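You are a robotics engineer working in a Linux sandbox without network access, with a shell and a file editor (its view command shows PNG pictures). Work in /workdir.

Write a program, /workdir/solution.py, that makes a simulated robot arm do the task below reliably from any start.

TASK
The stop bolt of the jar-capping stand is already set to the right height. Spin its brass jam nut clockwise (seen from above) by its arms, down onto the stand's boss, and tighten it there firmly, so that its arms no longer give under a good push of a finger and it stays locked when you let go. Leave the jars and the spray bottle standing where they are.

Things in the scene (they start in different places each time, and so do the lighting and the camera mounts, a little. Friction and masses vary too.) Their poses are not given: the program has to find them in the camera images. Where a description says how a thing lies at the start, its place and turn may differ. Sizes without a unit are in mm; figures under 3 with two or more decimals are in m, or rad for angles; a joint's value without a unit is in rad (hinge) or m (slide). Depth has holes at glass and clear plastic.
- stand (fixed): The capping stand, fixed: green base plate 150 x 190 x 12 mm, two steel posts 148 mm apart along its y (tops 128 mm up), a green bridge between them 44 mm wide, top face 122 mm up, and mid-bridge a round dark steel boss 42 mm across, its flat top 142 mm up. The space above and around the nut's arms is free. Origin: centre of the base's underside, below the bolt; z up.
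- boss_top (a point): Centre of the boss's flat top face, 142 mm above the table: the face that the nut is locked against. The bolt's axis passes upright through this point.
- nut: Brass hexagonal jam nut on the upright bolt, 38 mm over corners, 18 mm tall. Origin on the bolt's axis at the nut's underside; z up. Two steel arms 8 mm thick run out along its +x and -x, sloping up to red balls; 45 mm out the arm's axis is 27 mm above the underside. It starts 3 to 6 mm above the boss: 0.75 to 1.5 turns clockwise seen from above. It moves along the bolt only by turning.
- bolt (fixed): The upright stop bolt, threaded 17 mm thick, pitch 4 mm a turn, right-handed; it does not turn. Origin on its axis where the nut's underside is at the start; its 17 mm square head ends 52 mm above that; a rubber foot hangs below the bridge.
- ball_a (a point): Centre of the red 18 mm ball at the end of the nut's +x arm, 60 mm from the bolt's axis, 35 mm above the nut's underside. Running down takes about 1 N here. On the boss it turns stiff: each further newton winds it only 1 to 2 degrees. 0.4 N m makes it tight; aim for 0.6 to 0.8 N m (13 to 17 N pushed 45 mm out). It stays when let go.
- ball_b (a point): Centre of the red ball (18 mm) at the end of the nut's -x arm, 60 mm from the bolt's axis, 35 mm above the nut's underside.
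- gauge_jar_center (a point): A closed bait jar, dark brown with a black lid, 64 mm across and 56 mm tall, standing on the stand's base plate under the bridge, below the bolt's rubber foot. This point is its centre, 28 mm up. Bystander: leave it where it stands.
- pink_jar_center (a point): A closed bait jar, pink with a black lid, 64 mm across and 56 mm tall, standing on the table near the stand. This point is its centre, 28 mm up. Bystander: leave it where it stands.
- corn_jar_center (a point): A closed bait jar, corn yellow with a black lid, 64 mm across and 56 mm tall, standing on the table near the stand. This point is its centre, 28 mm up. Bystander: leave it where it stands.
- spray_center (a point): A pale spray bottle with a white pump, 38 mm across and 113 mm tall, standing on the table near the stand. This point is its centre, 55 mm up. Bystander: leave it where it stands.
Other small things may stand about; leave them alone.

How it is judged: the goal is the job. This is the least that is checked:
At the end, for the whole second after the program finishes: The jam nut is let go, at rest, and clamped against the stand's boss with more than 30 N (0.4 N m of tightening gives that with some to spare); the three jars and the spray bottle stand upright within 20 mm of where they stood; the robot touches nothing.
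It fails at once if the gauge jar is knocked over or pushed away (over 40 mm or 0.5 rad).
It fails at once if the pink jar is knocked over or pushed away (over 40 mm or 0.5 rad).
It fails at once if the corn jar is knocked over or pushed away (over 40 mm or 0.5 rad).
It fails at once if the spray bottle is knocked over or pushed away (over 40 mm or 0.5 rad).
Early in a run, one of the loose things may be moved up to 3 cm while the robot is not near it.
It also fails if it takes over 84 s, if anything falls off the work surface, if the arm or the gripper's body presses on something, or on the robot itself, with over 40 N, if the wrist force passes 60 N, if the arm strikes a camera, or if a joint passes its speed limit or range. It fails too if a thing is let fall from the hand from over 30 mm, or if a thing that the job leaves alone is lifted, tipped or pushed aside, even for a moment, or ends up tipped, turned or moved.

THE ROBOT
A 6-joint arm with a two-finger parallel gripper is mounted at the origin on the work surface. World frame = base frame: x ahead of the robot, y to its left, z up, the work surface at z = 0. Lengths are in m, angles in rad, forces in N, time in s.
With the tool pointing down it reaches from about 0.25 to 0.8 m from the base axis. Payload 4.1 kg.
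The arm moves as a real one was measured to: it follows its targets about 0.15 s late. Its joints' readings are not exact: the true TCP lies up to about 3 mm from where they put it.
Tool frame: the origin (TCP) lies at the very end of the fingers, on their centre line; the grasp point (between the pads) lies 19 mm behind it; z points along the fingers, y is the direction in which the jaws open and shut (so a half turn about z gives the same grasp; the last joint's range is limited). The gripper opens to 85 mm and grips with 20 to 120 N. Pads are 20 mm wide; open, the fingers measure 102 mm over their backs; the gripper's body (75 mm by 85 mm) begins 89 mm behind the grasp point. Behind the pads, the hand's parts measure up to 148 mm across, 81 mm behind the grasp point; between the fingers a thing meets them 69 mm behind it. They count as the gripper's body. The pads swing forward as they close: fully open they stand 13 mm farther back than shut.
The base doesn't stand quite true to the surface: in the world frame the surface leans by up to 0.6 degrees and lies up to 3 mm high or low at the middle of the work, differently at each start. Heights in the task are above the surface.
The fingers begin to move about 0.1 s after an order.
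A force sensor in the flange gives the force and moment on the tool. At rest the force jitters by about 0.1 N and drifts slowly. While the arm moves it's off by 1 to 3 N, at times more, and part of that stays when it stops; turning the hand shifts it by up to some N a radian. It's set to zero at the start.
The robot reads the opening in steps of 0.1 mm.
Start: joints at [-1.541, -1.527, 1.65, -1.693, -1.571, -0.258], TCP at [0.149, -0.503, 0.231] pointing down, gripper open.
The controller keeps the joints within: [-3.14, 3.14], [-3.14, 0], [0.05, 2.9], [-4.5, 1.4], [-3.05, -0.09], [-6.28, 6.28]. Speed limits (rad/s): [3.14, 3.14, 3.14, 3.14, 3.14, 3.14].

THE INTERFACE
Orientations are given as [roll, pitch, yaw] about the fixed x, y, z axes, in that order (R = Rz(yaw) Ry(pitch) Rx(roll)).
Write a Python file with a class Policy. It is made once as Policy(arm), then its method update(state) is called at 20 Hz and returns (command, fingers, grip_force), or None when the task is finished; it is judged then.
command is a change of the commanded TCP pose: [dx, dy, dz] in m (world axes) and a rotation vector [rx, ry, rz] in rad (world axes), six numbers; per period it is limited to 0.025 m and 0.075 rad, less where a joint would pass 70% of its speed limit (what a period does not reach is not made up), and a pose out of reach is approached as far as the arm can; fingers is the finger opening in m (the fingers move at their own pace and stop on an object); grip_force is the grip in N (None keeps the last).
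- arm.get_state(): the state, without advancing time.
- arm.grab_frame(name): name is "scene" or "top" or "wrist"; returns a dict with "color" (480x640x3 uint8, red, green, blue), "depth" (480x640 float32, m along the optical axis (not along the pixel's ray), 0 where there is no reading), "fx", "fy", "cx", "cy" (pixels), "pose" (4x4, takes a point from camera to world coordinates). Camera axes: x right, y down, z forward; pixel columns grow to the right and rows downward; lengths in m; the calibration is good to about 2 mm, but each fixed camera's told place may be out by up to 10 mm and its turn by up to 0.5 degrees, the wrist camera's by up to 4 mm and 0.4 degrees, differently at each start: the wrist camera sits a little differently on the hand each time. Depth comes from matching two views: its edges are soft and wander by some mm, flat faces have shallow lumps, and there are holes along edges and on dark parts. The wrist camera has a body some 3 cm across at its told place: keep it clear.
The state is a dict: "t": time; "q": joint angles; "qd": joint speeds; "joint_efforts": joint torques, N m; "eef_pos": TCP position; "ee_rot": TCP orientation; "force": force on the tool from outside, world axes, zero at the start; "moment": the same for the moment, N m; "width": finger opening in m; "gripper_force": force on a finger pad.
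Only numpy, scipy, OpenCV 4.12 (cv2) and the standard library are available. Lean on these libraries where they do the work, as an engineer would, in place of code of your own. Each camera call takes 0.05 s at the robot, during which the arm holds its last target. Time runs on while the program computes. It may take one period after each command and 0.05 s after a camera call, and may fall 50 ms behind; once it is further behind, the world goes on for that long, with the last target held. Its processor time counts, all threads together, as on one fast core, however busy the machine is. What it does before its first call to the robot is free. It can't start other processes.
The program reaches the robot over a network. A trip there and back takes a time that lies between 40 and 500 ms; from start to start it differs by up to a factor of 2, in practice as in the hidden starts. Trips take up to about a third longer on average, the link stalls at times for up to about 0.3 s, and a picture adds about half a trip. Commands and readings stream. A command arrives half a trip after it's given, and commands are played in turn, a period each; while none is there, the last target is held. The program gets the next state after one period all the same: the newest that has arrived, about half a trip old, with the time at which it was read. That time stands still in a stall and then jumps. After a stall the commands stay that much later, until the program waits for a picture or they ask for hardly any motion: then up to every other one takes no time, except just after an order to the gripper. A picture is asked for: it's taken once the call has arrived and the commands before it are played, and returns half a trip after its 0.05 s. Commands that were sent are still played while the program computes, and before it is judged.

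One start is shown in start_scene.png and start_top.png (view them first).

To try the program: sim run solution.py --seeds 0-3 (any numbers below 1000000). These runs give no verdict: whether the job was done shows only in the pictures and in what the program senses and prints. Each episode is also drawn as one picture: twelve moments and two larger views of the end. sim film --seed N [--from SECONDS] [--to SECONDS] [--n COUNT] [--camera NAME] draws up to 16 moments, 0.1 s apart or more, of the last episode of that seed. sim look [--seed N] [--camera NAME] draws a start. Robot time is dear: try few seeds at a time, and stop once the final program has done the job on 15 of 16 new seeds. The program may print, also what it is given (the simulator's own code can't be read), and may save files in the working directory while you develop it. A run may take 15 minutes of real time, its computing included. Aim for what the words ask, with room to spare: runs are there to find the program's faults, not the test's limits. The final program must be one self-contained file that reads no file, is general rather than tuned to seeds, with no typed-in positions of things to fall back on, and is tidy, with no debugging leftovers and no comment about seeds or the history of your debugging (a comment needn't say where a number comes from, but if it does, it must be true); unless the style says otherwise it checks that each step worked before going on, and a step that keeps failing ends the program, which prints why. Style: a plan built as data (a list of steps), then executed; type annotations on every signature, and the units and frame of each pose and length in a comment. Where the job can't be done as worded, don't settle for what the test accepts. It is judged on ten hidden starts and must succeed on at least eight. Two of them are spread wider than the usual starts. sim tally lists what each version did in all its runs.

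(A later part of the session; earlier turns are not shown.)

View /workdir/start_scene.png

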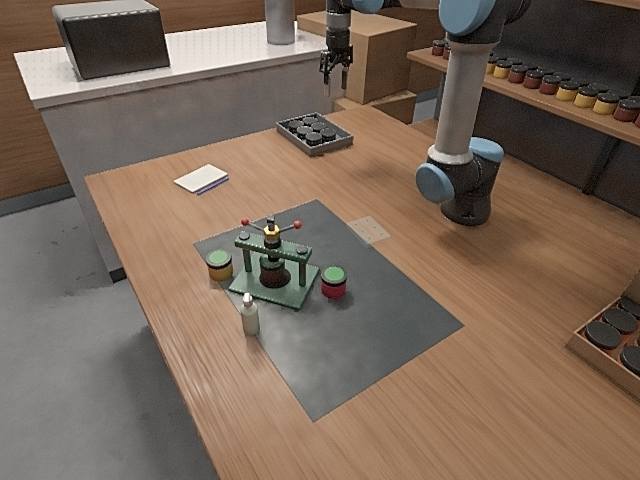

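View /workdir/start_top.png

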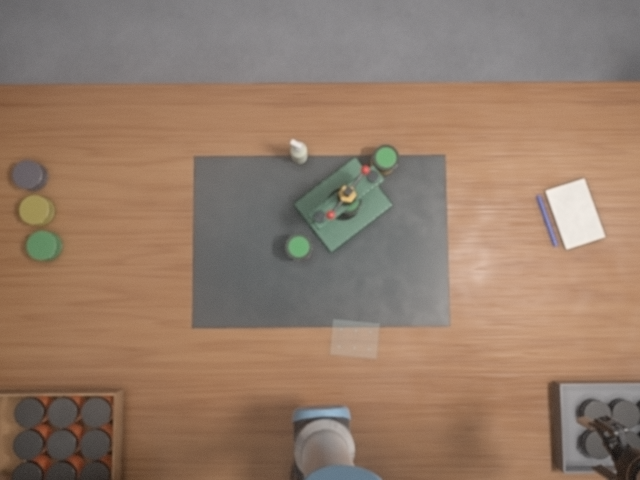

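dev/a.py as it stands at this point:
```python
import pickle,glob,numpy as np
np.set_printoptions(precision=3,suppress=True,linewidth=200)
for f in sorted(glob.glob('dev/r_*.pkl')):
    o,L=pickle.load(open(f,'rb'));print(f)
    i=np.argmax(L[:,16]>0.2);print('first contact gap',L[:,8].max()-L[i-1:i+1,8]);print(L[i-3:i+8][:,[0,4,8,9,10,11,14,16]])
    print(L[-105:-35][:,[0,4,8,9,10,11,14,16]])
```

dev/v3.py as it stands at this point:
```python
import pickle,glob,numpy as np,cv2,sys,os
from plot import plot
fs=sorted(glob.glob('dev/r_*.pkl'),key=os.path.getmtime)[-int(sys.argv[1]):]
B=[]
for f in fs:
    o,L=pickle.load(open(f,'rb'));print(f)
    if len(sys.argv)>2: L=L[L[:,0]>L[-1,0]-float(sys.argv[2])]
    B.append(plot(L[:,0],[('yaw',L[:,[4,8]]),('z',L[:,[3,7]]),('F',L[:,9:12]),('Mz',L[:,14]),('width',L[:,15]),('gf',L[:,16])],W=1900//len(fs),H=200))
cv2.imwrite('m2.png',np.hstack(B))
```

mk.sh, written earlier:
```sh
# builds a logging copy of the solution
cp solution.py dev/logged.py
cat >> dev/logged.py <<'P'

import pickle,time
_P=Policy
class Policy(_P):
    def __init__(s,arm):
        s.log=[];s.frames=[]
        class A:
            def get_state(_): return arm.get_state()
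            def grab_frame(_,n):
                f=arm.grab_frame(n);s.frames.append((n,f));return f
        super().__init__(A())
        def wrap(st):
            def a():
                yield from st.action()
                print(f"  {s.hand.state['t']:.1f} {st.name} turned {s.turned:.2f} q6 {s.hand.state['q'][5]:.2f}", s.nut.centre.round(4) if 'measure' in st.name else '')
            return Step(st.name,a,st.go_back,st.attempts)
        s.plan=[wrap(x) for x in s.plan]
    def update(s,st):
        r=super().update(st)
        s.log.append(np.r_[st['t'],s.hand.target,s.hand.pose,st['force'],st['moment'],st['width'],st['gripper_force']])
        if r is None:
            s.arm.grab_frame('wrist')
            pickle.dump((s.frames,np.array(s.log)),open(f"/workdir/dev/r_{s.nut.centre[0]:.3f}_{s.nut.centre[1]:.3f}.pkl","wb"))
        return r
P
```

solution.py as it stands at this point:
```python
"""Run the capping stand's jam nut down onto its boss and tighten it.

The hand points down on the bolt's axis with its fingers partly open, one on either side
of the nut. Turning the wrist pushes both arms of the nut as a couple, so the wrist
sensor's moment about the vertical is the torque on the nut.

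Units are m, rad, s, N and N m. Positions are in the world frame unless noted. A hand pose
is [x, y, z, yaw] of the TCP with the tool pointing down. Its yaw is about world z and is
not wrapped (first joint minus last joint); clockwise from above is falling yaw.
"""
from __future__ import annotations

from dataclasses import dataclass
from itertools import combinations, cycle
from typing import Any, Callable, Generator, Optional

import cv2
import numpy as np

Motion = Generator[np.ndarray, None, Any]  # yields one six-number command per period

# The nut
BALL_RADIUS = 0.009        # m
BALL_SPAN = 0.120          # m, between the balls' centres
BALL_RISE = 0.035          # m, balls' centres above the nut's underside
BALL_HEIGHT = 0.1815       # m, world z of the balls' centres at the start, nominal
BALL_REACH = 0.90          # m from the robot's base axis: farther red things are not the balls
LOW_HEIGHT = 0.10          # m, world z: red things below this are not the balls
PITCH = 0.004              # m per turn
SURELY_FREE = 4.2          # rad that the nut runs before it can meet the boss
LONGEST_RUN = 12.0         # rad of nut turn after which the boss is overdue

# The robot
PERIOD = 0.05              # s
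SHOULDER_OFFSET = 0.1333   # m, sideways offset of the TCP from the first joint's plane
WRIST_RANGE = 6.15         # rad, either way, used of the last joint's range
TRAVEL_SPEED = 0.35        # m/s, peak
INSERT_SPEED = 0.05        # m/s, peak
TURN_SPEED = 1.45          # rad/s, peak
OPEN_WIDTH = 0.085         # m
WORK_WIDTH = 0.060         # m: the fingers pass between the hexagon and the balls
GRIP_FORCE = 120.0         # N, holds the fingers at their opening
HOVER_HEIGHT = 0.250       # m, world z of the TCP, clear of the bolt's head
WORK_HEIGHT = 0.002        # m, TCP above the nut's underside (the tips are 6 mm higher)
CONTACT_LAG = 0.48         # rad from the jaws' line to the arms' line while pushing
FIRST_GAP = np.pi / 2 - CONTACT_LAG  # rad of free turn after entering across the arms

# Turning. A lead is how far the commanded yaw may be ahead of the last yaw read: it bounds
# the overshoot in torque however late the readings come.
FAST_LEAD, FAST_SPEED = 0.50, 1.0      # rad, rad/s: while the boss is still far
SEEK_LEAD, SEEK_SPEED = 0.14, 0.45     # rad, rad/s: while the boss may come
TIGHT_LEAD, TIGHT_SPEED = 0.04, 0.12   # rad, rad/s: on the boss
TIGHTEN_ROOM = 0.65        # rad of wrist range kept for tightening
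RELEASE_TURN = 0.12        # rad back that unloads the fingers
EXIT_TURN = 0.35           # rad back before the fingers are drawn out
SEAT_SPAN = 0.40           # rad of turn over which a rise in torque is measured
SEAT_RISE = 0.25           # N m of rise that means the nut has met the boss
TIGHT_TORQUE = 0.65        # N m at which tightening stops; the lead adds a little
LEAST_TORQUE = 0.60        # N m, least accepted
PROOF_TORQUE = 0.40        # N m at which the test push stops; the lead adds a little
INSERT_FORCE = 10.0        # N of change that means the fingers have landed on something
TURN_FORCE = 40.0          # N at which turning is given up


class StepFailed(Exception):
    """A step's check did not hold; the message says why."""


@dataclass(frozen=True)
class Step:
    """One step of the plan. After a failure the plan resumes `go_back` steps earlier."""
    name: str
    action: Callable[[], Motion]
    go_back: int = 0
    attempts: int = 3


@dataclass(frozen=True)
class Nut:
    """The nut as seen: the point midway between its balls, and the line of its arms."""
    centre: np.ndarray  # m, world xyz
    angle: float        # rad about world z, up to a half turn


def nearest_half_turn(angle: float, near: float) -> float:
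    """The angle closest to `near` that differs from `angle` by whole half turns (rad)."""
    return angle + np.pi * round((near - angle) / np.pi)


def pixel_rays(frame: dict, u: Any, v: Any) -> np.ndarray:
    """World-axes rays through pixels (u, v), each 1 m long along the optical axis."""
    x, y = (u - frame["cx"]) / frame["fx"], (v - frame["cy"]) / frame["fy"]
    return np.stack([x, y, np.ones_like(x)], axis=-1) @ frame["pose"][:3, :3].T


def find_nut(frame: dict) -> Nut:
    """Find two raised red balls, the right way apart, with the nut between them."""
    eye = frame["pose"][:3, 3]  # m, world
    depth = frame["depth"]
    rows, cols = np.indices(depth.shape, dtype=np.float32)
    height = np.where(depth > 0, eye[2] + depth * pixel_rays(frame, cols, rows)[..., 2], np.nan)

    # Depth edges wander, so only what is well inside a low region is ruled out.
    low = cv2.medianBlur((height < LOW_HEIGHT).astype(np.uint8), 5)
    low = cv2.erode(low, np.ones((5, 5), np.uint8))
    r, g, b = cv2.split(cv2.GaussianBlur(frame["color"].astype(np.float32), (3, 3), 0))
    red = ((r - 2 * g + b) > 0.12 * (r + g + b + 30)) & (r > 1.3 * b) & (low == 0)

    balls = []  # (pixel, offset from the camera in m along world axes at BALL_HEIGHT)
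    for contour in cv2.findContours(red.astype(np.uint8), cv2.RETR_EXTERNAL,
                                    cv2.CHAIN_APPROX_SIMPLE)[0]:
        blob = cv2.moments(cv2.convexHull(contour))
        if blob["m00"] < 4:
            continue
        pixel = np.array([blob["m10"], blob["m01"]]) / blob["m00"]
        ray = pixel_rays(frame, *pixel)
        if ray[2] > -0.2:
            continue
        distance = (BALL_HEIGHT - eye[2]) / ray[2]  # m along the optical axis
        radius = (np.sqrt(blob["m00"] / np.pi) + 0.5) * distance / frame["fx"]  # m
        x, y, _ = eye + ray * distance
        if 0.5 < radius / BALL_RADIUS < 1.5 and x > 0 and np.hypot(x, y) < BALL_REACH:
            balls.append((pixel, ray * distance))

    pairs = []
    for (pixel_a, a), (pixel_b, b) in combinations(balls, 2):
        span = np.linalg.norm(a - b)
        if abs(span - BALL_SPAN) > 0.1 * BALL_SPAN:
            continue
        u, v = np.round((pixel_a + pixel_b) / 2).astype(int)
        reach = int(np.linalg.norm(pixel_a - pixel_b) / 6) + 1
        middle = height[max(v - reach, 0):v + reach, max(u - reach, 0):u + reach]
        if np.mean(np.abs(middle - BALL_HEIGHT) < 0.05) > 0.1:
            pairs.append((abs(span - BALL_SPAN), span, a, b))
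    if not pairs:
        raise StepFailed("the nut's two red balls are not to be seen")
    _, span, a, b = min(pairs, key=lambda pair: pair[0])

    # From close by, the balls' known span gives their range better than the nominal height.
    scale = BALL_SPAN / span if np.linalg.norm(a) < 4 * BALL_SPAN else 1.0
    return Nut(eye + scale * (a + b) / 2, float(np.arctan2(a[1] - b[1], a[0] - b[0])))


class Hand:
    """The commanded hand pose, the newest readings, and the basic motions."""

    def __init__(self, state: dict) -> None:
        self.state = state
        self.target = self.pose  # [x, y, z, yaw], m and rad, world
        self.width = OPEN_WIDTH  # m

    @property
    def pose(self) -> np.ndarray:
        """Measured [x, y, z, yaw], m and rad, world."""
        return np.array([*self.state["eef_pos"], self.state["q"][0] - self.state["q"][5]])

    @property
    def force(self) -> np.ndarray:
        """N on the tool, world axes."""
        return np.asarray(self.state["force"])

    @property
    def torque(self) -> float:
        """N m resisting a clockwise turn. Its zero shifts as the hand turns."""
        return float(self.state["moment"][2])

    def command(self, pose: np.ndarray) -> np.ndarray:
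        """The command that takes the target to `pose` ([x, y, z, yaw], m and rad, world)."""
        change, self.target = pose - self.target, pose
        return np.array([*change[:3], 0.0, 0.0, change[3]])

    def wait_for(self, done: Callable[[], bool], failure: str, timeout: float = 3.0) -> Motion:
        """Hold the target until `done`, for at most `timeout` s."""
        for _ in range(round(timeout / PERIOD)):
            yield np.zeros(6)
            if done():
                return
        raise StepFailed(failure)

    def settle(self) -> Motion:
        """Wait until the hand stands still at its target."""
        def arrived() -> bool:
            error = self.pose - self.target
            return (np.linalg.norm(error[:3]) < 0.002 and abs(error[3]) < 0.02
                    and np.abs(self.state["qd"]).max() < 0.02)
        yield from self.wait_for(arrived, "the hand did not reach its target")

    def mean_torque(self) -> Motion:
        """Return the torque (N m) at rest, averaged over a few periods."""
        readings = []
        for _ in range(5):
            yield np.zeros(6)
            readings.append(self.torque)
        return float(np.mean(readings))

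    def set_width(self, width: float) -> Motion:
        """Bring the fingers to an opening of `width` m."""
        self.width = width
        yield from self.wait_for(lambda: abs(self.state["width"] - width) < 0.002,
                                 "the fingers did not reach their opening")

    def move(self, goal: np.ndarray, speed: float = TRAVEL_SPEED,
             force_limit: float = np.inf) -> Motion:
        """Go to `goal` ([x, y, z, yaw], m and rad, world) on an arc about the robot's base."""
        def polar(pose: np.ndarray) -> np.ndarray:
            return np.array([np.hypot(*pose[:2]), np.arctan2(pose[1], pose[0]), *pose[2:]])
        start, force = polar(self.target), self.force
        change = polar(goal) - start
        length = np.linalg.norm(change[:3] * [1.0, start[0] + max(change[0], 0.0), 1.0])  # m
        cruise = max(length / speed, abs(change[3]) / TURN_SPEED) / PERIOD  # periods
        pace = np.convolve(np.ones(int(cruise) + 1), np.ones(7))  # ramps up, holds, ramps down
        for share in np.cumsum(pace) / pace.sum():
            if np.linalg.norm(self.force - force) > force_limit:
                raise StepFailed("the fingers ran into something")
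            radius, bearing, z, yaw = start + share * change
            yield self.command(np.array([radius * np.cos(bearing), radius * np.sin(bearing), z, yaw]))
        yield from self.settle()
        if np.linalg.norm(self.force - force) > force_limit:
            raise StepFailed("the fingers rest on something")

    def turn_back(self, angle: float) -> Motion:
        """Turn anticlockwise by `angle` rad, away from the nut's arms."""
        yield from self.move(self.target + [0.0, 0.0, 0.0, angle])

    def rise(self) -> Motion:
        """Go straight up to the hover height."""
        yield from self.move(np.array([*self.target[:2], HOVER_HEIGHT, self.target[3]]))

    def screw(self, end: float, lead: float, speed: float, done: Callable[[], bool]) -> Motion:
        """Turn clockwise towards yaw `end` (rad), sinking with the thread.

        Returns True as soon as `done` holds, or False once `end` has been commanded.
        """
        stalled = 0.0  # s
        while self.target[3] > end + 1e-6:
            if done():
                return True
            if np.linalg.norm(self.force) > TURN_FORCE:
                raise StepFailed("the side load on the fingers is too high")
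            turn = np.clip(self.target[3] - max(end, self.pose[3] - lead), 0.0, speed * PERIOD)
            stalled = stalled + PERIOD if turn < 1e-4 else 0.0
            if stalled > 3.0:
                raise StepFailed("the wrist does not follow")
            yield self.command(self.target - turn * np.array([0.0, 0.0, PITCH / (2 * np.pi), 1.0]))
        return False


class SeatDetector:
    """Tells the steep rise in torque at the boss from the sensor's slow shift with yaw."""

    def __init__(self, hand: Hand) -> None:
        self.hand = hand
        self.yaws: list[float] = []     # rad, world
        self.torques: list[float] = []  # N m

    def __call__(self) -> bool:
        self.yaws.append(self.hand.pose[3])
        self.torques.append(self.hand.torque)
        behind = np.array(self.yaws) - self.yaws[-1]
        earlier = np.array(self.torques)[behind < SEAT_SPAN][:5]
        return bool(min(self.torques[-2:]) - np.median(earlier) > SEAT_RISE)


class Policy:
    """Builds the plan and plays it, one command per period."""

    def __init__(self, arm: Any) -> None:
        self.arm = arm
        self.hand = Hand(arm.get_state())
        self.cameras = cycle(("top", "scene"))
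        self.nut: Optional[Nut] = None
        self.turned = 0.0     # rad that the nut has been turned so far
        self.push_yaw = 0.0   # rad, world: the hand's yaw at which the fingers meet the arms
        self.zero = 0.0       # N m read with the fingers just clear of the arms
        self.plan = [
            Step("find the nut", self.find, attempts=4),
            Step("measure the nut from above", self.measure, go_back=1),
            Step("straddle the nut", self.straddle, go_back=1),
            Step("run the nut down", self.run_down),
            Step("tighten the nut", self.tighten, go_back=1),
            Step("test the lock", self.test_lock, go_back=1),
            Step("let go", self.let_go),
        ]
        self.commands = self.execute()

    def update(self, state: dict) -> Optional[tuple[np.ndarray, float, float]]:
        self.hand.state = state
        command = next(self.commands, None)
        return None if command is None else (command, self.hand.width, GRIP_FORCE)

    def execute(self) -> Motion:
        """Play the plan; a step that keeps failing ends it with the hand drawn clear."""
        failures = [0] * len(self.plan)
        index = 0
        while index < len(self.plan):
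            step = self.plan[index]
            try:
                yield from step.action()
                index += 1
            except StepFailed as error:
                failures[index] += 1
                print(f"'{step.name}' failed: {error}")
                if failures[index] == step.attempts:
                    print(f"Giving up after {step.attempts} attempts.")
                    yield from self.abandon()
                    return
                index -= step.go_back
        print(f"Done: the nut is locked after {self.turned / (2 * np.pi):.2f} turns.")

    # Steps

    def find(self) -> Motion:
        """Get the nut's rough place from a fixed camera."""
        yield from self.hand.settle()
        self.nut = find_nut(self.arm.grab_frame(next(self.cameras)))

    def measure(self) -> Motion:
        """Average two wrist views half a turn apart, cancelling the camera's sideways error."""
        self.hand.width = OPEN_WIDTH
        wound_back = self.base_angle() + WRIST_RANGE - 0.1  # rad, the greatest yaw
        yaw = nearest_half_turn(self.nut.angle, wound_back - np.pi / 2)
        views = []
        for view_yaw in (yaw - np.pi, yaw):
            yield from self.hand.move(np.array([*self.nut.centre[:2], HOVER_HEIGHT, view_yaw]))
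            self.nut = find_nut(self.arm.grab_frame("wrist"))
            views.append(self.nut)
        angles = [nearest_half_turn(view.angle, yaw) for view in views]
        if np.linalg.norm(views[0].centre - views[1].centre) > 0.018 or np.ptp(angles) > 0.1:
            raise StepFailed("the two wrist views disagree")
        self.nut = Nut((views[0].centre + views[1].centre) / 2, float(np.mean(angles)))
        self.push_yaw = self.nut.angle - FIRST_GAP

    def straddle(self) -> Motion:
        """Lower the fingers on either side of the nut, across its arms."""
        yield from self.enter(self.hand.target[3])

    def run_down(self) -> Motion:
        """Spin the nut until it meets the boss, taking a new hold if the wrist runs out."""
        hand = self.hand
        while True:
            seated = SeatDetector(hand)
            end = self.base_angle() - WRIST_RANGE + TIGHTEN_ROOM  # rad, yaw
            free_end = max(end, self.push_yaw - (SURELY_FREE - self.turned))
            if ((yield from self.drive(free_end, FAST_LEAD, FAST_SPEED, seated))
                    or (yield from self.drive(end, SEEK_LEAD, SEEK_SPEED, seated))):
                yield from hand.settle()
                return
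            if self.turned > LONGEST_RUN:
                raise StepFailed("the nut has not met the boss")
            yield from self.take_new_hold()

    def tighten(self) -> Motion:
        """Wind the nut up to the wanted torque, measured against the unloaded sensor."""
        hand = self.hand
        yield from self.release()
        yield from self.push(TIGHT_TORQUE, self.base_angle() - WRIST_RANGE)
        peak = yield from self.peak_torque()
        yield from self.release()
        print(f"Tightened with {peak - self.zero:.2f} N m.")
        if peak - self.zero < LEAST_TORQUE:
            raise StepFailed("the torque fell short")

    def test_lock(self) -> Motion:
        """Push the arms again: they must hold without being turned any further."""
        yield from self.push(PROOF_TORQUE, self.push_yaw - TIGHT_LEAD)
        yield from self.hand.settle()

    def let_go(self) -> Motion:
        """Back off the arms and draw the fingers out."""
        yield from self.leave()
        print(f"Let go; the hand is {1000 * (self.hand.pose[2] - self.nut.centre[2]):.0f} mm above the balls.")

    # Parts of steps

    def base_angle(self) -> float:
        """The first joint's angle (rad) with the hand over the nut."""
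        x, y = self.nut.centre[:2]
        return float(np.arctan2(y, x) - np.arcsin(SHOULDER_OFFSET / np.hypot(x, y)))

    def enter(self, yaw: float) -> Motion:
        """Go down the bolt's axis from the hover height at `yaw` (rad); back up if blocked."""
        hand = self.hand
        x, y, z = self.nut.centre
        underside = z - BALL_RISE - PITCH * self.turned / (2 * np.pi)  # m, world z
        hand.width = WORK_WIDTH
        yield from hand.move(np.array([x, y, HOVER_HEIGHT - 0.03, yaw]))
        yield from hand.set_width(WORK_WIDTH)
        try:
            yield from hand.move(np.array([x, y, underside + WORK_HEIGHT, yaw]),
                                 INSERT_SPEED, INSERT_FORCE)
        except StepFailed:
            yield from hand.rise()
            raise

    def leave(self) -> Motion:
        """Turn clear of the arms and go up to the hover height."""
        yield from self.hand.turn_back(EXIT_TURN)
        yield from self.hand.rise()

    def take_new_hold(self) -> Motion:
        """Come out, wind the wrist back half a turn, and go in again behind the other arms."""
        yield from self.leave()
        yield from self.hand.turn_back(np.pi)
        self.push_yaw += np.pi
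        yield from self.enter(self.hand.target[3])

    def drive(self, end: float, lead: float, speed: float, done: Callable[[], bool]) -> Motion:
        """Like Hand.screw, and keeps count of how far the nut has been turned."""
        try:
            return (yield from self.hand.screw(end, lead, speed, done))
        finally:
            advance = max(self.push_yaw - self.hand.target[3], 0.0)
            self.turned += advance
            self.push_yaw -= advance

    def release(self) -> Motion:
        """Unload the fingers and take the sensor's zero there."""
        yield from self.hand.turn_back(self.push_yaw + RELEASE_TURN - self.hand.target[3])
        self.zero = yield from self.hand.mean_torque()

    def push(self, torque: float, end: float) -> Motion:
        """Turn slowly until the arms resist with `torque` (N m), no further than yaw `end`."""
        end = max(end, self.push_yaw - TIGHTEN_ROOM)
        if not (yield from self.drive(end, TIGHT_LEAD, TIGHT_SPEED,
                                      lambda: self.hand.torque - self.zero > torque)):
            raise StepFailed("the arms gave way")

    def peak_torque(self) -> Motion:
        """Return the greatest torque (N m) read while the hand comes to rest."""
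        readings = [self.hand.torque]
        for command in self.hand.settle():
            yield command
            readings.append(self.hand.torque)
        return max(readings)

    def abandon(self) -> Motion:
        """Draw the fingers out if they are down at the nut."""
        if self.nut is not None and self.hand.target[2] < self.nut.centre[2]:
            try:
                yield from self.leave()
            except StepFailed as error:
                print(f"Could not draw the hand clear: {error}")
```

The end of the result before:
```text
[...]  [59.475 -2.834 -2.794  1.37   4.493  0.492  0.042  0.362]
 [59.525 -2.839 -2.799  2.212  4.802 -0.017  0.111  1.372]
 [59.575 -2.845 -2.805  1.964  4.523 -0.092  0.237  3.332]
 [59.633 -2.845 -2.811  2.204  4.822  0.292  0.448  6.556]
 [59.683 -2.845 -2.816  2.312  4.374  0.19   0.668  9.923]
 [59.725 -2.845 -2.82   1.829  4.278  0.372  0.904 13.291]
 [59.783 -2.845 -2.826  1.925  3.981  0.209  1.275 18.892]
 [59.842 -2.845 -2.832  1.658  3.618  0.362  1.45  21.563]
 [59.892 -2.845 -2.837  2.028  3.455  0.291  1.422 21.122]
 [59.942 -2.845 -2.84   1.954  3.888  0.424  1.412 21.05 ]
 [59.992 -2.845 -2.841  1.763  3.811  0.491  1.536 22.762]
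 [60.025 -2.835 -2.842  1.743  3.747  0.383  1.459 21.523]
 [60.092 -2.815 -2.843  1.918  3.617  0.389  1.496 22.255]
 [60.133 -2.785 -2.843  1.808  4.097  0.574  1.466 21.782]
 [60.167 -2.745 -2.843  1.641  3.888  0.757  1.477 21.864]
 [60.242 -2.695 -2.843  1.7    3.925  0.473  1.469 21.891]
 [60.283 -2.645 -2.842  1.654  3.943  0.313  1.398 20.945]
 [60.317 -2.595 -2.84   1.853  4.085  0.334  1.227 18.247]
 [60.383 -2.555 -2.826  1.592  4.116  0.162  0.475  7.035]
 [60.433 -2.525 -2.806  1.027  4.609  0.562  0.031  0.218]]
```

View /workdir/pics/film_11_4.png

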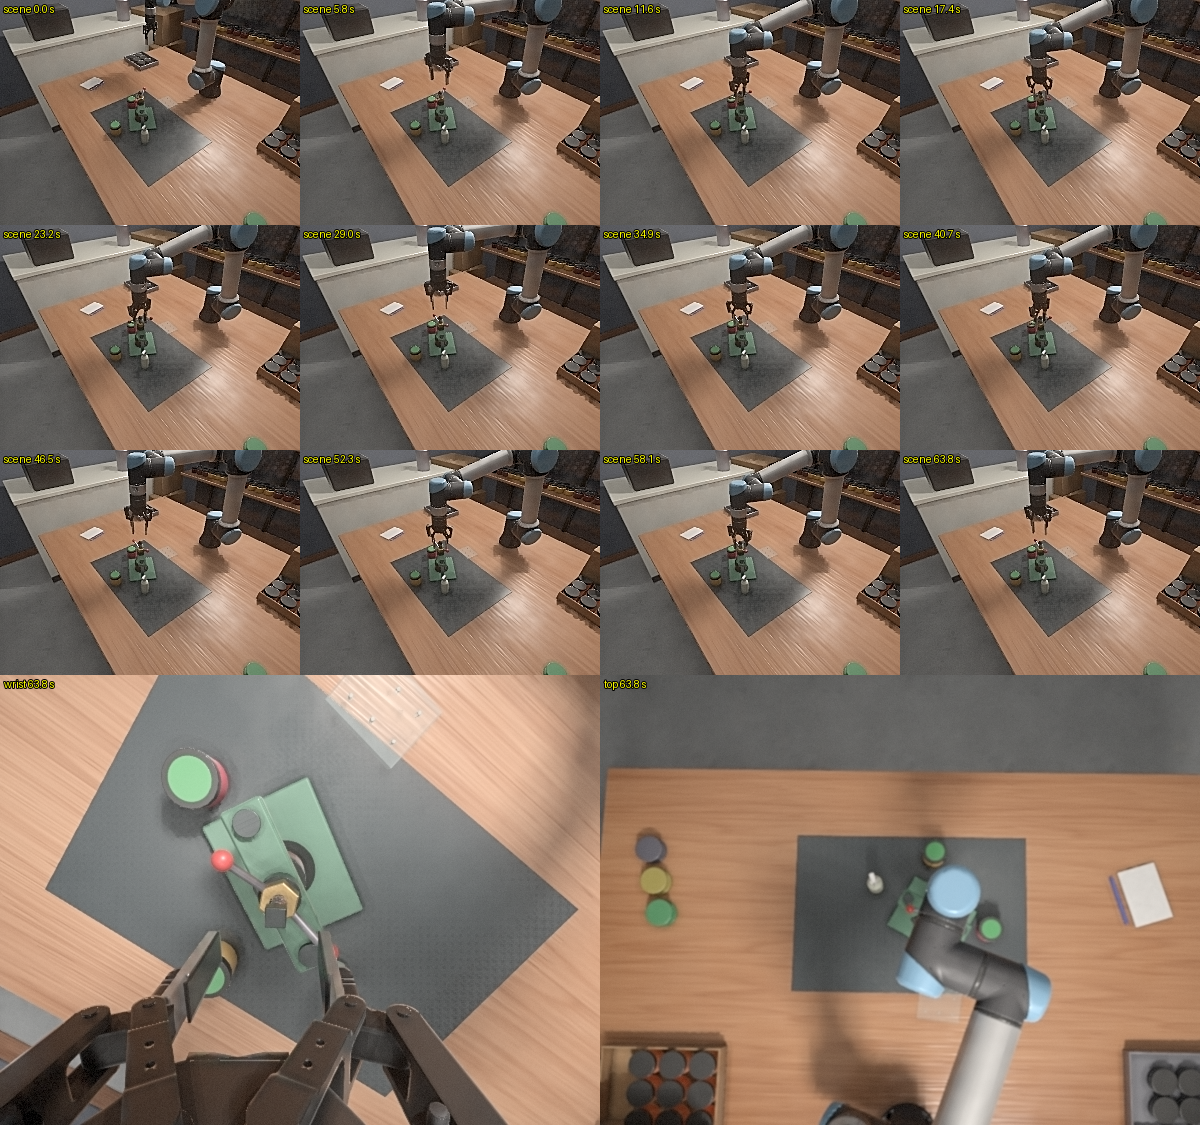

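```bash
cd /workdir; rm dev/r_*.pkl; python3 - <<'E'
s=open('solution.py').read()
head='''"""Run the capping stand's jam nut down onto its boss and tighten it.

The hand points down on the bolt's axis with its fingers partly open, one on either side
of the nut, and turning the wrist pushes both arms as a couple. The pad force tells the
torque while turning. The wrist sensor, whose zero shifts as the hand turns, confirms the
final torque against a fresh zero.

Units are m, rad, s, N and N m. Positions are in the world frame unless noted. A hand pose
is [x, y, z, yaw] of the TCP with the tool pointing down. Its yaw is about world z and is
not wrapped (first joint minus last joint); clockwise from above is falling yaw.
"""
from __future__ import annotations

from dataclasses import dataclass
from itertools import combinations, cycle
from typing import Any, Callable, Generator, Optional

import cv2
import numpy as np

Motion = Generator[np.ndarray, None, Any]  # yields one six-number command per period

# The nut
BALL_RADIUS = 0.009        # m
BALL_SPAN = 0.120          # m between the balls' centres
BALL_HEIGHT = 0.1815       # m, world z of the balls' centres at the start, nominal
BALL_REACH = 0.90          # m from the robot's base axis: farther red things are not the balls
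LOW_HEIGHT = 0.10          # m, world z: lower red things are not the balls
SURELY_FREE = 4.2          # rad that the nut runs before it can meet the boss
LONGEST_RUN = 13.5         # rad of nut turn by which it must be tight
STIFFEST_SEAT = 3.4        # N m/rad: a newton at the ball per degree

# The robot
PERIOD = 0.05              # s
SHOULDER_OFFSET = 0.1333   # m, sideways offset of the TCP from the first joint's axis
WRIST_RANGE = 6.15         # rad, either way, used of the last joint's range
TRAVEL_SPEED = 0.35        # m/s
INSERT_SPEED = 0.05        # m/s
TURN_SPEED = 1.45          # rad/s with the fingers free
OPEN_WIDTH = 0.085         # m
WORK_WIDTH = 0.060         # m: the fingers pass between the hexagon and the balls
GRIP_FORCE = 120.0         # N, holds the fingers at their opening
HOVER_HEIGHT = 0.250       # m, world z of the TCP for looking, clear of the bolt's head
CLEAR_HEIGHT = 0.025       # m, TCP above the balls' centres: the fingers pass over the arms
WORK_DEPTH = 0.038         # m, TCP below the balls' centres: the pads meet the arms
ENTRY_GAP = 1.11           # rad of free turn from square across the arms to touching them
COUPLE_ARM = 0.066         # m: torque on the nut per newton of pad force
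SENSOR_SHIFT = 0.35        # N m allowed for the shift of the wrist sensor's zero

# Turning. The lead is how far the commanded yaw may be ahead of the last yaw read: it
# bounds the overshoot in torque however late the readings come.
FREE_LEAD = 0.50           # rad, while the boss is still far
WIND_SPEED = 1.0           # rad/s at most while pushing the arms
RELEASE_TURN = 0.12        # rad back that unloads the fingers
EXIT_TURN = 0.30           # rad back before the fingers are drawn out
TEST_SHORTFALL = 0.003     # rad by which the test push stops short of the tightening yaw
SEATED_TORQUE = 0.25       # N m that means the nut is on the boss
TIGHT_TORQUE = 0.69        # N m at which tightening stops
MOST_TORQUE = 0.80         # N m that the lead is sized not to pass
LEAST_TORQUE = 0.60        # N m, least accepted
TEST_TORQUE = 0.45         # N m that the arms must hold in the test push
TOUCH_FORCE = 0.3          # N on a pad that counts as touching
INSERT_FORCE = 10.0        # N of change that means the fingers have landed on something
WIND_FORCE = 40.0          # N at the wrist at which turning is given up


'''
mid=s[s.index('class StepFailed'):s.index('class Hand:')]
tail='''class Hand:
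    """The commanded hand pose, the newest readings, and the basic motions."""

    def __init__(self, state: dict) -> None:
        self.state = state
        self.target = self.pose  # [x, y, z, yaw], m and rad, world
        self.width = OPEN_WIDTH  # m

    @property
    def pose(self) -> np.ndarray:
        """Measured [x, y, z, yaw], m and rad, world."""
        return np.array([*self.state["eef_pos"], self.state["q"][0] - self.state["q"][5]])

    @property
    def force(self) -> np.ndarray:
        """N on the tool, world axes."""
        return np.asarray(self.state["force"])

    @property
    def moment(self) -> float:
        """N m on the tool about world z, positive when it resists a clockwise turn."""
        return float(self.state["moment"][2])

    @property
    def pad_force(self) -> float:
        """N on a finger pad."""
        return float(self.state["gripper_force"])

    def command(self, pose: np.ndarray) -> np.ndarray:
        """The command that takes the target to `pose` ([x, y, z, yaw], m and rad, world)."""
        change, self.target = pose - self.target, pose
        return np.array([*change[:3], 0.0, 0.0, change[3]])

    def wait_for(self, done: Callable[[], bool], failure: str, timeout: float = 3.0) -> Motion:
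        """Hold the target until `done`, for at most `timeout` s."""
        for _ in range(round(timeout / PERIOD)):
            yield np.zeros(6)
            if done():
                return
        raise StepFailed(failure)

    def settle(self) -> Motion:
        """Wait until the hand stands still at its target."""
        def arrived() -> bool:
            error = self.pose - self.target
            return (np.linalg.norm(error[:3]) < 0.002 and abs(error[3]) < 0.01
                    and np.abs(self.state["qd"]).max() < 0.02)
        yield from self.wait_for(arrived, "the hand did not reach its target")

    def recover(self) -> Motion:
        """Let the commands under way play out, then start afresh from the measured pose."""
        for _ in range(round(1.2 / PERIOD)):
            yield np.zeros(6)
        self.target = self.pose

    def mean_moment(self) -> Motion:
        """Return the moment (N m about world z), averaged over a few periods at rest."""
        readings = []
        for _ in range(5):
            yield np.zeros(6)
            readings.append(self.moment)
        return float(np.mean(readings))

    def move(self, goal: np.ndarray, speed: float = TRAVEL_SPEED,
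             force_limit: float = np.inf) -> Motion:
        """Go to `goal` ([x, y, z, yaw], m and rad, world) on an arc about the robot's base.

        `speed` is in m/s. Fails if the wrist force changes by more than `force_limit` N.
        """
        def polar(pose: np.ndarray) -> np.ndarray:
            return np.array([np.hypot(*pose[:2]), np.arctan2(pose[1], pose[0]), *pose[2:]])

        def path() -> Motion:
            start = polar(self.target)
            change = polar(goal) - start
            length = np.linalg.norm(change[:3] * [1.0, start[0] + max(change[0], 0.0), 1.0])  # m
            cruise = max(length / speed, abs(change[3]) / TURN_SPEED) / PERIOD  # periods
            pace = np.convolve(np.ones(int(cruise) + 1), np.ones(7))  # ramps up, holds, ramps down
            for share in np.cumsum(pace) / pace.sum():
                radius, bearing, z, yaw = start + share * change
                yield self.command(
                    np.array([radius * np.cos(bearing), radius * np.sin(bearing), z, yaw]))
            yield from self.settle()

        force = self.force
        for command in path():
            yield command
            if np.linalg.norm(self.force - force) > force_limit:
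                raise StepFailed("the fingers ran into something")

    def turn_to(self, yaw: float) -> Motion:
        """Turn on the spot to `yaw` (rad, world)."""
        yield from self.move(np.array([*self.target[:3], yaw]))

    def rise_to(self, z: float) -> Motion:
        """Go straight up to height `z` (m, world)."""
        yield from self.move(np.array([*self.target[:2], z, self.target[3]]))


class Policy:
    """Builds the plan and plays it, one command per period."""

    def __init__(self, arm: Any) -> None:
        self.arm = arm
        self.hand = Hand(arm.get_state())
        self.cameras = cycle(("top", "scene"))
        self.nut: Optional[Nut] = None  # as last seen
        self.turned = 0.0            # rad that the nut has been turned so far
        self.push_yaw = -np.inf      # rad, world: the hand's yaw at which it meets the arms
        self.torque = 0.0            # N m, the most that the nut has been turned with
        self.zero = 0.0              # N m, the moment last read with the fingers free
        self.plan = [
            Step("find the nut", self.find, attempts=4),
            Step("measure the nut from above", self.measure, go_back=1),
            Step("straddle the nut", self.straddle, go_back=1),
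            Step("run the nut down", self.run_down, go_back=2),
            Step("tighten the nut", self.tighten),
            Step("test the lock", self.test_lock, go_back=1),
            Step("let go", self.let_go),
        ]
        self.commands = self.execute()

    def update(self, state: dict) -> Optional[tuple[np.ndarray, float, float]]:
        self.hand.state = state
        command = next(self.commands, None)
        return None if command is None else (command, self.hand.width, GRIP_FORCE)

    def execute(self) -> Motion:
        """Play the plan; a step that keeps failing ends it with the hand drawn clear."""
        failures = [0] * len(self.plan)
        index = 0
        while index < len(self.plan):
            step = self.plan[index]
            try:
                yield from step.action()
                index += 1
            except StepFailed as error:
                failures[index] += 1
                print(f"'{step.name}' failed: {error}.")
                yield from self.hand.recover()
                if failures[index] == step.attempts:
                    print(f"Giving up after {step.attempts} attempts.")
                    yield from self.abandon()
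                    return
                index -= step.go_back
        print(f"Done: the nut is locked with {self.torque:.2f} N m "
              f"after {self.turned / (2 * np.pi):.2f} turns.")

    # The steps

    def find(self) -> Motion:
        """Get the nut's rough place from a fixed camera, the other one on each new try."""
        yield from self.hand.settle()
        self.nut = find_nut(self.arm.grab_frame(next(self.cameras)))

    def measure(self) -> Motion:
        """Average two wrist views half a turn apart, cancelling the camera's sideways error.

        The hand ends square across the arms, with the wrist wound back as far as that allows.
        """
        yield from self.withdraw(HOVER_HEIGHT)
        self.hand.width = OPEN_WIDTH
        yaw = nearest_half_turn(self.nut.angle, self.base_angle() + WRIST_RANGE - 0.1 - np.pi / 2)
        views = []
        for view_yaw in (yaw - np.pi, yaw):
            yield from self.hand.move(np.array([*self.nut.centre[:2], HOVER_HEIGHT, view_yaw]))
            self.nut = find_nut(self.arm.grab_frame("wrist"))
            views.append(self.nut)
        angles = [nearest_half_turn(view.angle, yaw) for view in views]
        if np.linalg.norm(views[0].centre - views[1].centre) > 0.018 or np.ptp(angles) > 0.1:
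            raise StepFailed("the two wrist views disagree")
        self.nut = Nut((views[0].centre + views[1].centre) / 2, float(np.mean(angles)))
        self.push_yaw = self.nut.angle - ENTRY_GAP

    def straddle(self) -> Motion:
        """Narrow the fingers and lower them on either side of the nut."""
        hand = self.hand
        hand.width = WORK_WIDTH
        yield from hand.move(np.array([*(self.nut.centre + [0, 0, CLEAR_HEIGHT]), hand.target[3]]))
        yield from hand.wait_for(lambda: abs(hand.state["width"] - WORK_WIDTH) < 0.002,
                                 "the fingers did not reach their opening")
        yield from self.enter()

    def run_down(self) -> Motion:
        """Spin the nut until the boss resists."""
        yield from self.wind(SEATED_TORQUE)

    def tighten(self) -> Motion:
        """Wind the nut tight, and confirm the torque by how far the moment drops on release."""
        yield from self.wind(TIGHT_TORQUE)
        yield from self.hand.settle()
        self.torque = yield from self.release()
        if self.torque < LEAST_TORQUE:
            raise StepFailed(f"the torque was only {self.torque:.2f} N m")

    def test_lock(self) -> Motion:
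        """Push again up to where the arms were left: they must be there and stand firm."""
        yield from self.hand.turn_to(self.push_yaw + TEST_SHORTFALL)
        held = yield from self.release()
        if held < TEST_TORQUE:
            self.torque = held
            raise StepFailed(f"the arms resisted with only {held:.2f} N m")

    def let_go(self) -> Motion:
        """Draw the fingers out and stand clear above the bolt."""
        yield from self.withdraw(HOVER_HEIGHT)
        if self.hand.pad_force > TOUCH_FORCE:
            raise StepFailed("the fingers still touch something")

    # Parts of the steps

    def base_angle(self) -> float:
        """The first joint's angle (rad) with the hand over the nut."""
        x, y = self.nut.centre[:2]  # m, world
        return float(np.arctan2(y, x) - np.arcsin(SHOULDER_OFFSET / np.hypot(x, y)))

    def enter(self) -> Motion:
        """Go down the bolt's axis to the working depth; come back up if blocked."""
        hand = self.hand
        try:
            yield from hand.move(np.array([*(self.nut.centre - [0, 0, WORK_DEPTH]), hand.target[3]]),
                                 INSERT_SPEED, INSERT_FORCE)
        except StepFailed:
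            yield from hand.rise_to(HOVER_HEIGHT)
            raise
        self.zero = hand.moment

    def withdraw(self, z: float) -> Motion:
        """If the fingers are down at the nut, turn them off its arms and rise to `z` (m, world)."""
        hand = self.hand
        if self.nut is not None and hand.target[2] < self.nut.centre[2]:
            yield from hand.turn_to(max(hand.target[3], self.push_yaw + EXIT_TURN))
            yield from hand.rise_to(z)

    def take_new_hold(self) -> Motion:
        """Come out, wind the wrist back half a turn, and go in with the fingers swapped."""
        yield from self.withdraw(self.nut.centre[2] + CLEAR_HEIGHT)
        self.push_yaw += np.pi
        yield from self.hand.turn_to(self.push_yaw + EXIT_TURN)
        yield from self.enter()

    def wind(self, torque: float) -> Motion:
        """Turn the nut clockwise until it resists with `torque` (N m)."""
        hand = self.hand
        last_yaw = self.base_angle() - WRIST_RANGE  # rad, world
        previous = 0.0  # N m, the reading of the period before
        idle = 0.0      # s since the hand was last told to turn
        if hand.target[2] > self.nut.centre[2]:
            raise StepFailed("the fingers are not down at the nut")
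        while self.torque < torque:
            if self.turned > LONGEST_RUN:
                raise StepFailed("the nut turns on without getting tight")
            if np.linalg.norm(hand.force) > WIND_FORCE:
                raise StepFailed("the side load on the fingers is too high")
            if idle > 3.0:
                raise StepFailed("the wrist does not follow")
            if hand.target[3] < last_yaw + 1e-6:
                yield from self.take_new_hold()

            yaw = hand.pose[3]
            safe_yaw = yaw - (MOST_TORQUE - self.torque) / STIFFEST_SEAT
            free_yaw = max(yaw - FREE_LEAD, self.push_yaw + self.turned - SURELY_FREE)
            turn = np.clip(hand.target[3] - max(min(safe_yaw, free_yaw), last_yaw),
                           0.0, WIND_SPEED * PERIOD)
            idle = idle + PERIOD if turn < 1e-4 else 0.0
            yield hand.command(hand.target - [0.0, 0.0, 0.0, turn])

            advance = max(self.push_yaw - hand.target[3], 0.0)
            self.turned += advance
            self.push_yaw -= advance
            # The moment covers a push that misses the pads. One-period spikes are ignored.
            reading = max(COUPLE_ARM * hand.pad_force, hand.moment - self.zero - SENSOR_SHIFT)
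            self.torque = max(self.torque, min(reading, previous))
            previous = reading

    def release(self) -> Motion:
        """Back off the arms, which must stay put; return the torque (N m) they were under."""
        hand = self.hand
        loaded = yield from hand.mean_moment()
        yield from hand.turn_to(self.push_yaw + RELEASE_TURN)
        self.zero = yield from hand.mean_moment()
        if hand.pad_force > TOUCH_FORCE:
            raise StepFailed("the arms follow the fingers back")
        return loaded - self.zero

    def abandon(self) -> Motion:
        """Get the fingers clear of the nut before ending."""
        try:
            yield from self.withdraw(HOVER_HEIGHT)
        except StepFailed as error:
            print(f"Could not draw the hand clear: {error}.")
'''
open('solution.py','w').write(head+mid+tail)
E
sed -i 's/^        s.plan=\[wrap/        _r=s.release\n        def rel():\n            g=s.hand.pad_force*COUPLE_ARM\n            v=yield from _r()\n            print(f"  release: wrist {v:.3f} pad {g:.3f}");return v\n        s.release=rel\n&/' dev/mk.sh
sh dev/mk.sh; sim run dev/logged.py --seeds 1,4,6 || true; python3 dev/v3.py 3
```

View /workdir/m2.png

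```text
seed 1: ran (46.71 s)
  peaks (forces smoothed over 0.04 s; joint_speed as a share of its limit): {'wrist_N': 4.97, 'joint_speed': 0.46}
  printed:
      0.0 find the nut turned 0.00 q6 -0.26 
      7.2 measure the nut from above turned 0.00 q6 -3.05 [0.4592 0.2376 0.1846]
      10.4 straddle the nut turned 0.00 q6 -3.05 
      33.3 run the nut down turned 9.33 q6 4.10 
      release: wrist 0.700 pad 0.701
      40.7 tighten the nut turned 10.37 q6 5.17 
      release: wrist 0.559 pad 0.497
      42.9 test the lock turned 10.37 q6 5.17 
      45.0 let go turned 10.37 q6 4.99 
    Done: the nut is locked with 0.70 N m after 1.65 turns.
seed 4: ran (43.08 s)
  peaks (forces smoothed over 0.04 s; joint_speed as a share of its limit): {'wrist_N': 3.16, 'joint_speed': 0.45}
  printed:
      0.0 find the nut turned 0.00 q6 -0.26 
      6.3 measure the nut from above turned 0.00 q6 -4.07 [ 0.5498 -0.0572  0.1839]
      9.4 straddle the nut turned 0.00 q6 -4.06 
      23.2 run the nut down turned 9.12 q6 6.02 
      release: wrist 0.705 pad 0.704
      37.1 tighten the nut turned 10.03 q6 3.79 
      release: wrist 0.514 pad 0.473
      39.5 test the lock turned 10.03 q6 3.79 
      41.4 let go turned 10.03 q6 3.61 
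    Done: the nut is locked with 0.70 N m after 1.60 turns.
seed 6: ran (49.69 s)
  peaks (forces smoothed over 0.04 s; joint_speed as a share of its limit): {'wrist_N': 5.02, 'joint_speed': 0.45}
  printed:
      0.0 find the nut turned 0.00 q6 -0.26 
    'measure the nut from above' failed: the two wrist views disagree.
      8.9 find the nut turned 0.00 q6 -5.56 
      16.1 measure the nut from above turned 0.00 q6 -5.56 [ 0.4593 -0.0626  0.1898]
      19.5 straddle the nut turned 0.00 q6 -5.56 
      35.1 run the nut down turned 8.55 q6 3.96 
      release: wrist 0.698 pad 0.704
      43.0 tighten the nut turned 9.47 q6 4.90 
      release: wrist 0.587 pad 0.543
      45.5 test the lock turned 9.47 q6 4.90 
      47.7 let go turned 9.47 q6 4.72 
    Done: the nut is locked with 0.70 N m after 1.51 turns.
seed 1 drawn, picture: /workdir/pics/film_14_1.png
seed 4 drawn, picture: /workdir/pics/film_14_4.png
seed 6 drawn, picture: /workdir/pics/film_14_6.png
3 run
dev/r_0.550_-0.057.pkl
dev/r_0.459_0.238.pkl
dev/r_0.459_-0.063.pkl
```

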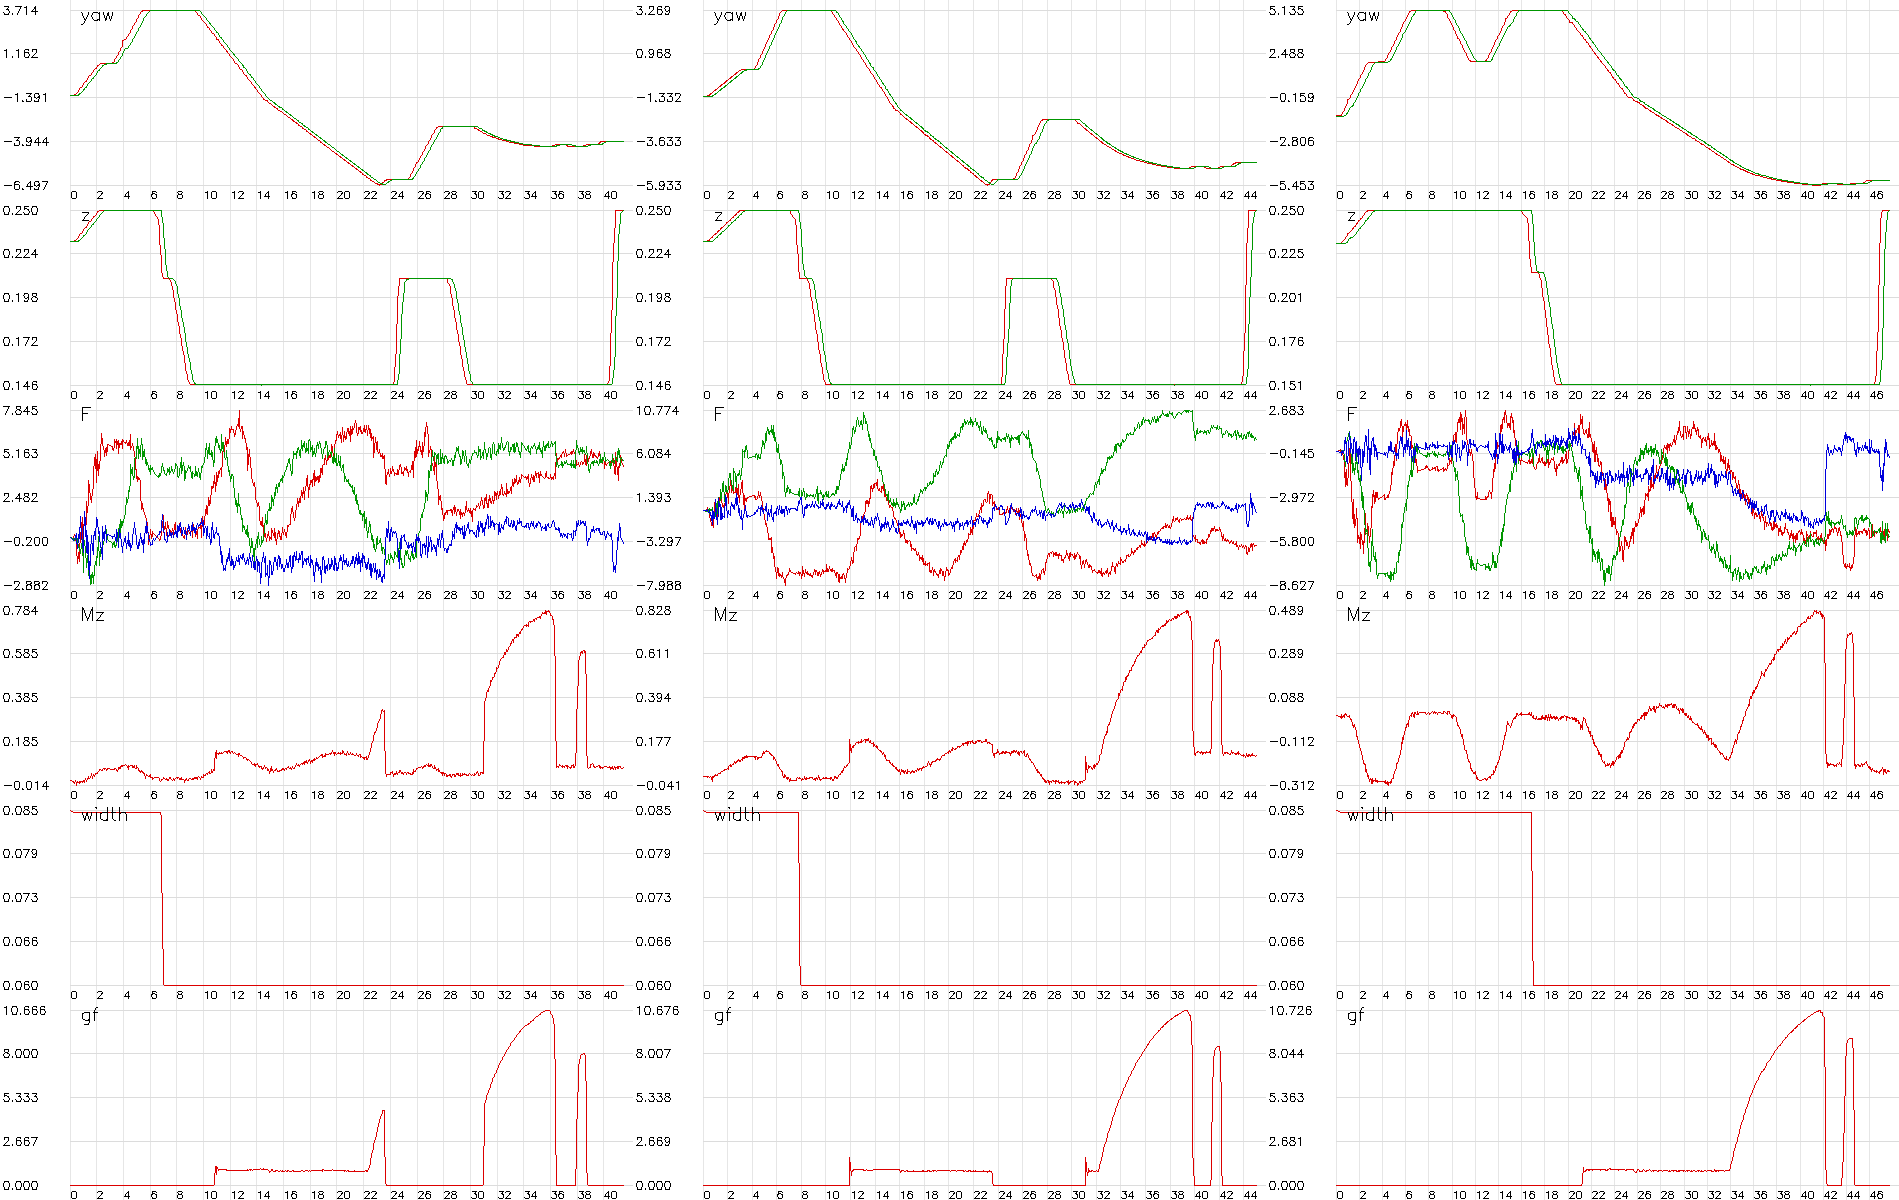

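```bash
cd /workdir; cat > dev/b.py <<'E'
import sys;sys.path.insert(0,'.')
import pickle,glob,numpy as np,cv2,os
from solution import *
np.set_printoptions(precision=4,suppress=True)
ims=[]
for p in sorted(glob.glob('dev/r_*.pkl'),key=os.path.getmtime):
    fs,L=pickle.load(open(p,'rb'));print(p)
    c=L[-1,1:3]
    for n,f in fs:
        try: x=find_nut(f);o=(x.centre,round(x.angle%np.pi,3))
        except StepFailed: o=None
        if n=='wrist':
            v,u=np.indices((480,640),dtype=np.float32);P=f['pose'][:3,3]+pixel_rays(f,u,v)*f['depth'][...,None]
            rad=np.linalg.norm(P[...,:2]-c,axis=-1);z=P[...,2];ok=f['depth']>0
            hsv=cv2.cvtColor(f['color'],cv2.COLOR_RGB2HSV)
            br=np.median(z[ok&(rad>0.03)&(rad<0.06)&(abs(z-0.122)<0.012)&(hsv[...,0]>40)&(hsv[...,0]<90)])
            nm=ok&(rad<0.022)&(hsv[...,0]>12)&(hsv[...,0]<30)&(hsv[...,1]>70)&(z>0.15)
            o=(o,'bridge',round(br,4),'nut top above bridge',(np.percentile(z[nm],[50,70])-br))
            if '-0.063' in p: ims.append(f['color'][120:400,180:420,::-1])
        print('  ',n,o)
if ims: cv2.imwrite('m.png',cv2.resize(np.hstack(ims),None,fx=1.6,fy=1.6))
E
python3 dev/b.py
```

View /workdir/m.png

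```text
dev/r_0.550_-0.057.pkl
   top (array([ 0.5433, -0.0562,  0.1815]), 0.573)
   wrist ((array([ 0.5496, -0.059 ,  0.1845]), 0.596), 'bridge', np.float64(0.1229), 'nut top above bridge', array([0.0439, 0.0485]))
   wrist ((array([ 0.5501, -0.0554,  0.1833]), 0.595), 'bridge', np.float64(0.123), 'nut top above bridge', array([0.2323, 0.2376]))
   wrist (None, 'bridge', np.float64(0.1228), 'nut top above bridge', array([0.0382, 0.2263]))
dev/r_0.459_0.238.pkl
   top (array([0.4539, 0.2506, 0.1815]), 0.127)
   wrist ((array([0.4554, 0.2385, 0.1848]), 0.13), 'bridge', np.float64(0.125), 'nut top above bridge', array([0.2352, 0.2393]))
   wrist ((array([0.463 , 0.2367, 0.1843]), 0.13), 'bridge', np.float64(0.1251), 'nut top above bridge', array([0.0436, 0.0445]))
   wrist ((array([0.4639, 0.2394, 0.193 ]), 2.426), 'bridge', np.float64(0.125), 'nut top above bridge', array([0.0376, 0.0549]))
dev/r_0.459_-0.063.pkl
   top (array([ 0.4565, -0.0673,  0.1815]), 1.986)
   wrist ((array([ 0.4618, -0.0637,  0.1886]), 1.991), 'bridge', np.float64(0.1284), 'nut top above bridge', array([0.2369, 0.2417]))
   wrist ((array([ 0.4658, -0.0568,  0.1763]), 1.819), 'bridge', np.float64(0.1284), 'nut top above bridge', array([0.2397, 0.2427]))
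   scene (array([ 0.4641, -0.068 ,  0.1815]), 1.994)
   wrist ((array([ 0.4618, -0.0636,  0.1891]), 1.988), 'bridge', np.float64(0.1284), 'nut top above bridge', array([0.2372, 0.2427]))
   wrist ((array([ 0.4568, -0.0615,  0.1904]), 1.974), 'bridge', np.float64(0.1284), 'nut top above bridge', array([0.2398, 0.2432]))
   wrist (None, 'bridge', np.float64(0.1282), 'nut top above bridge', array([0.2398, 0.2434]))
```

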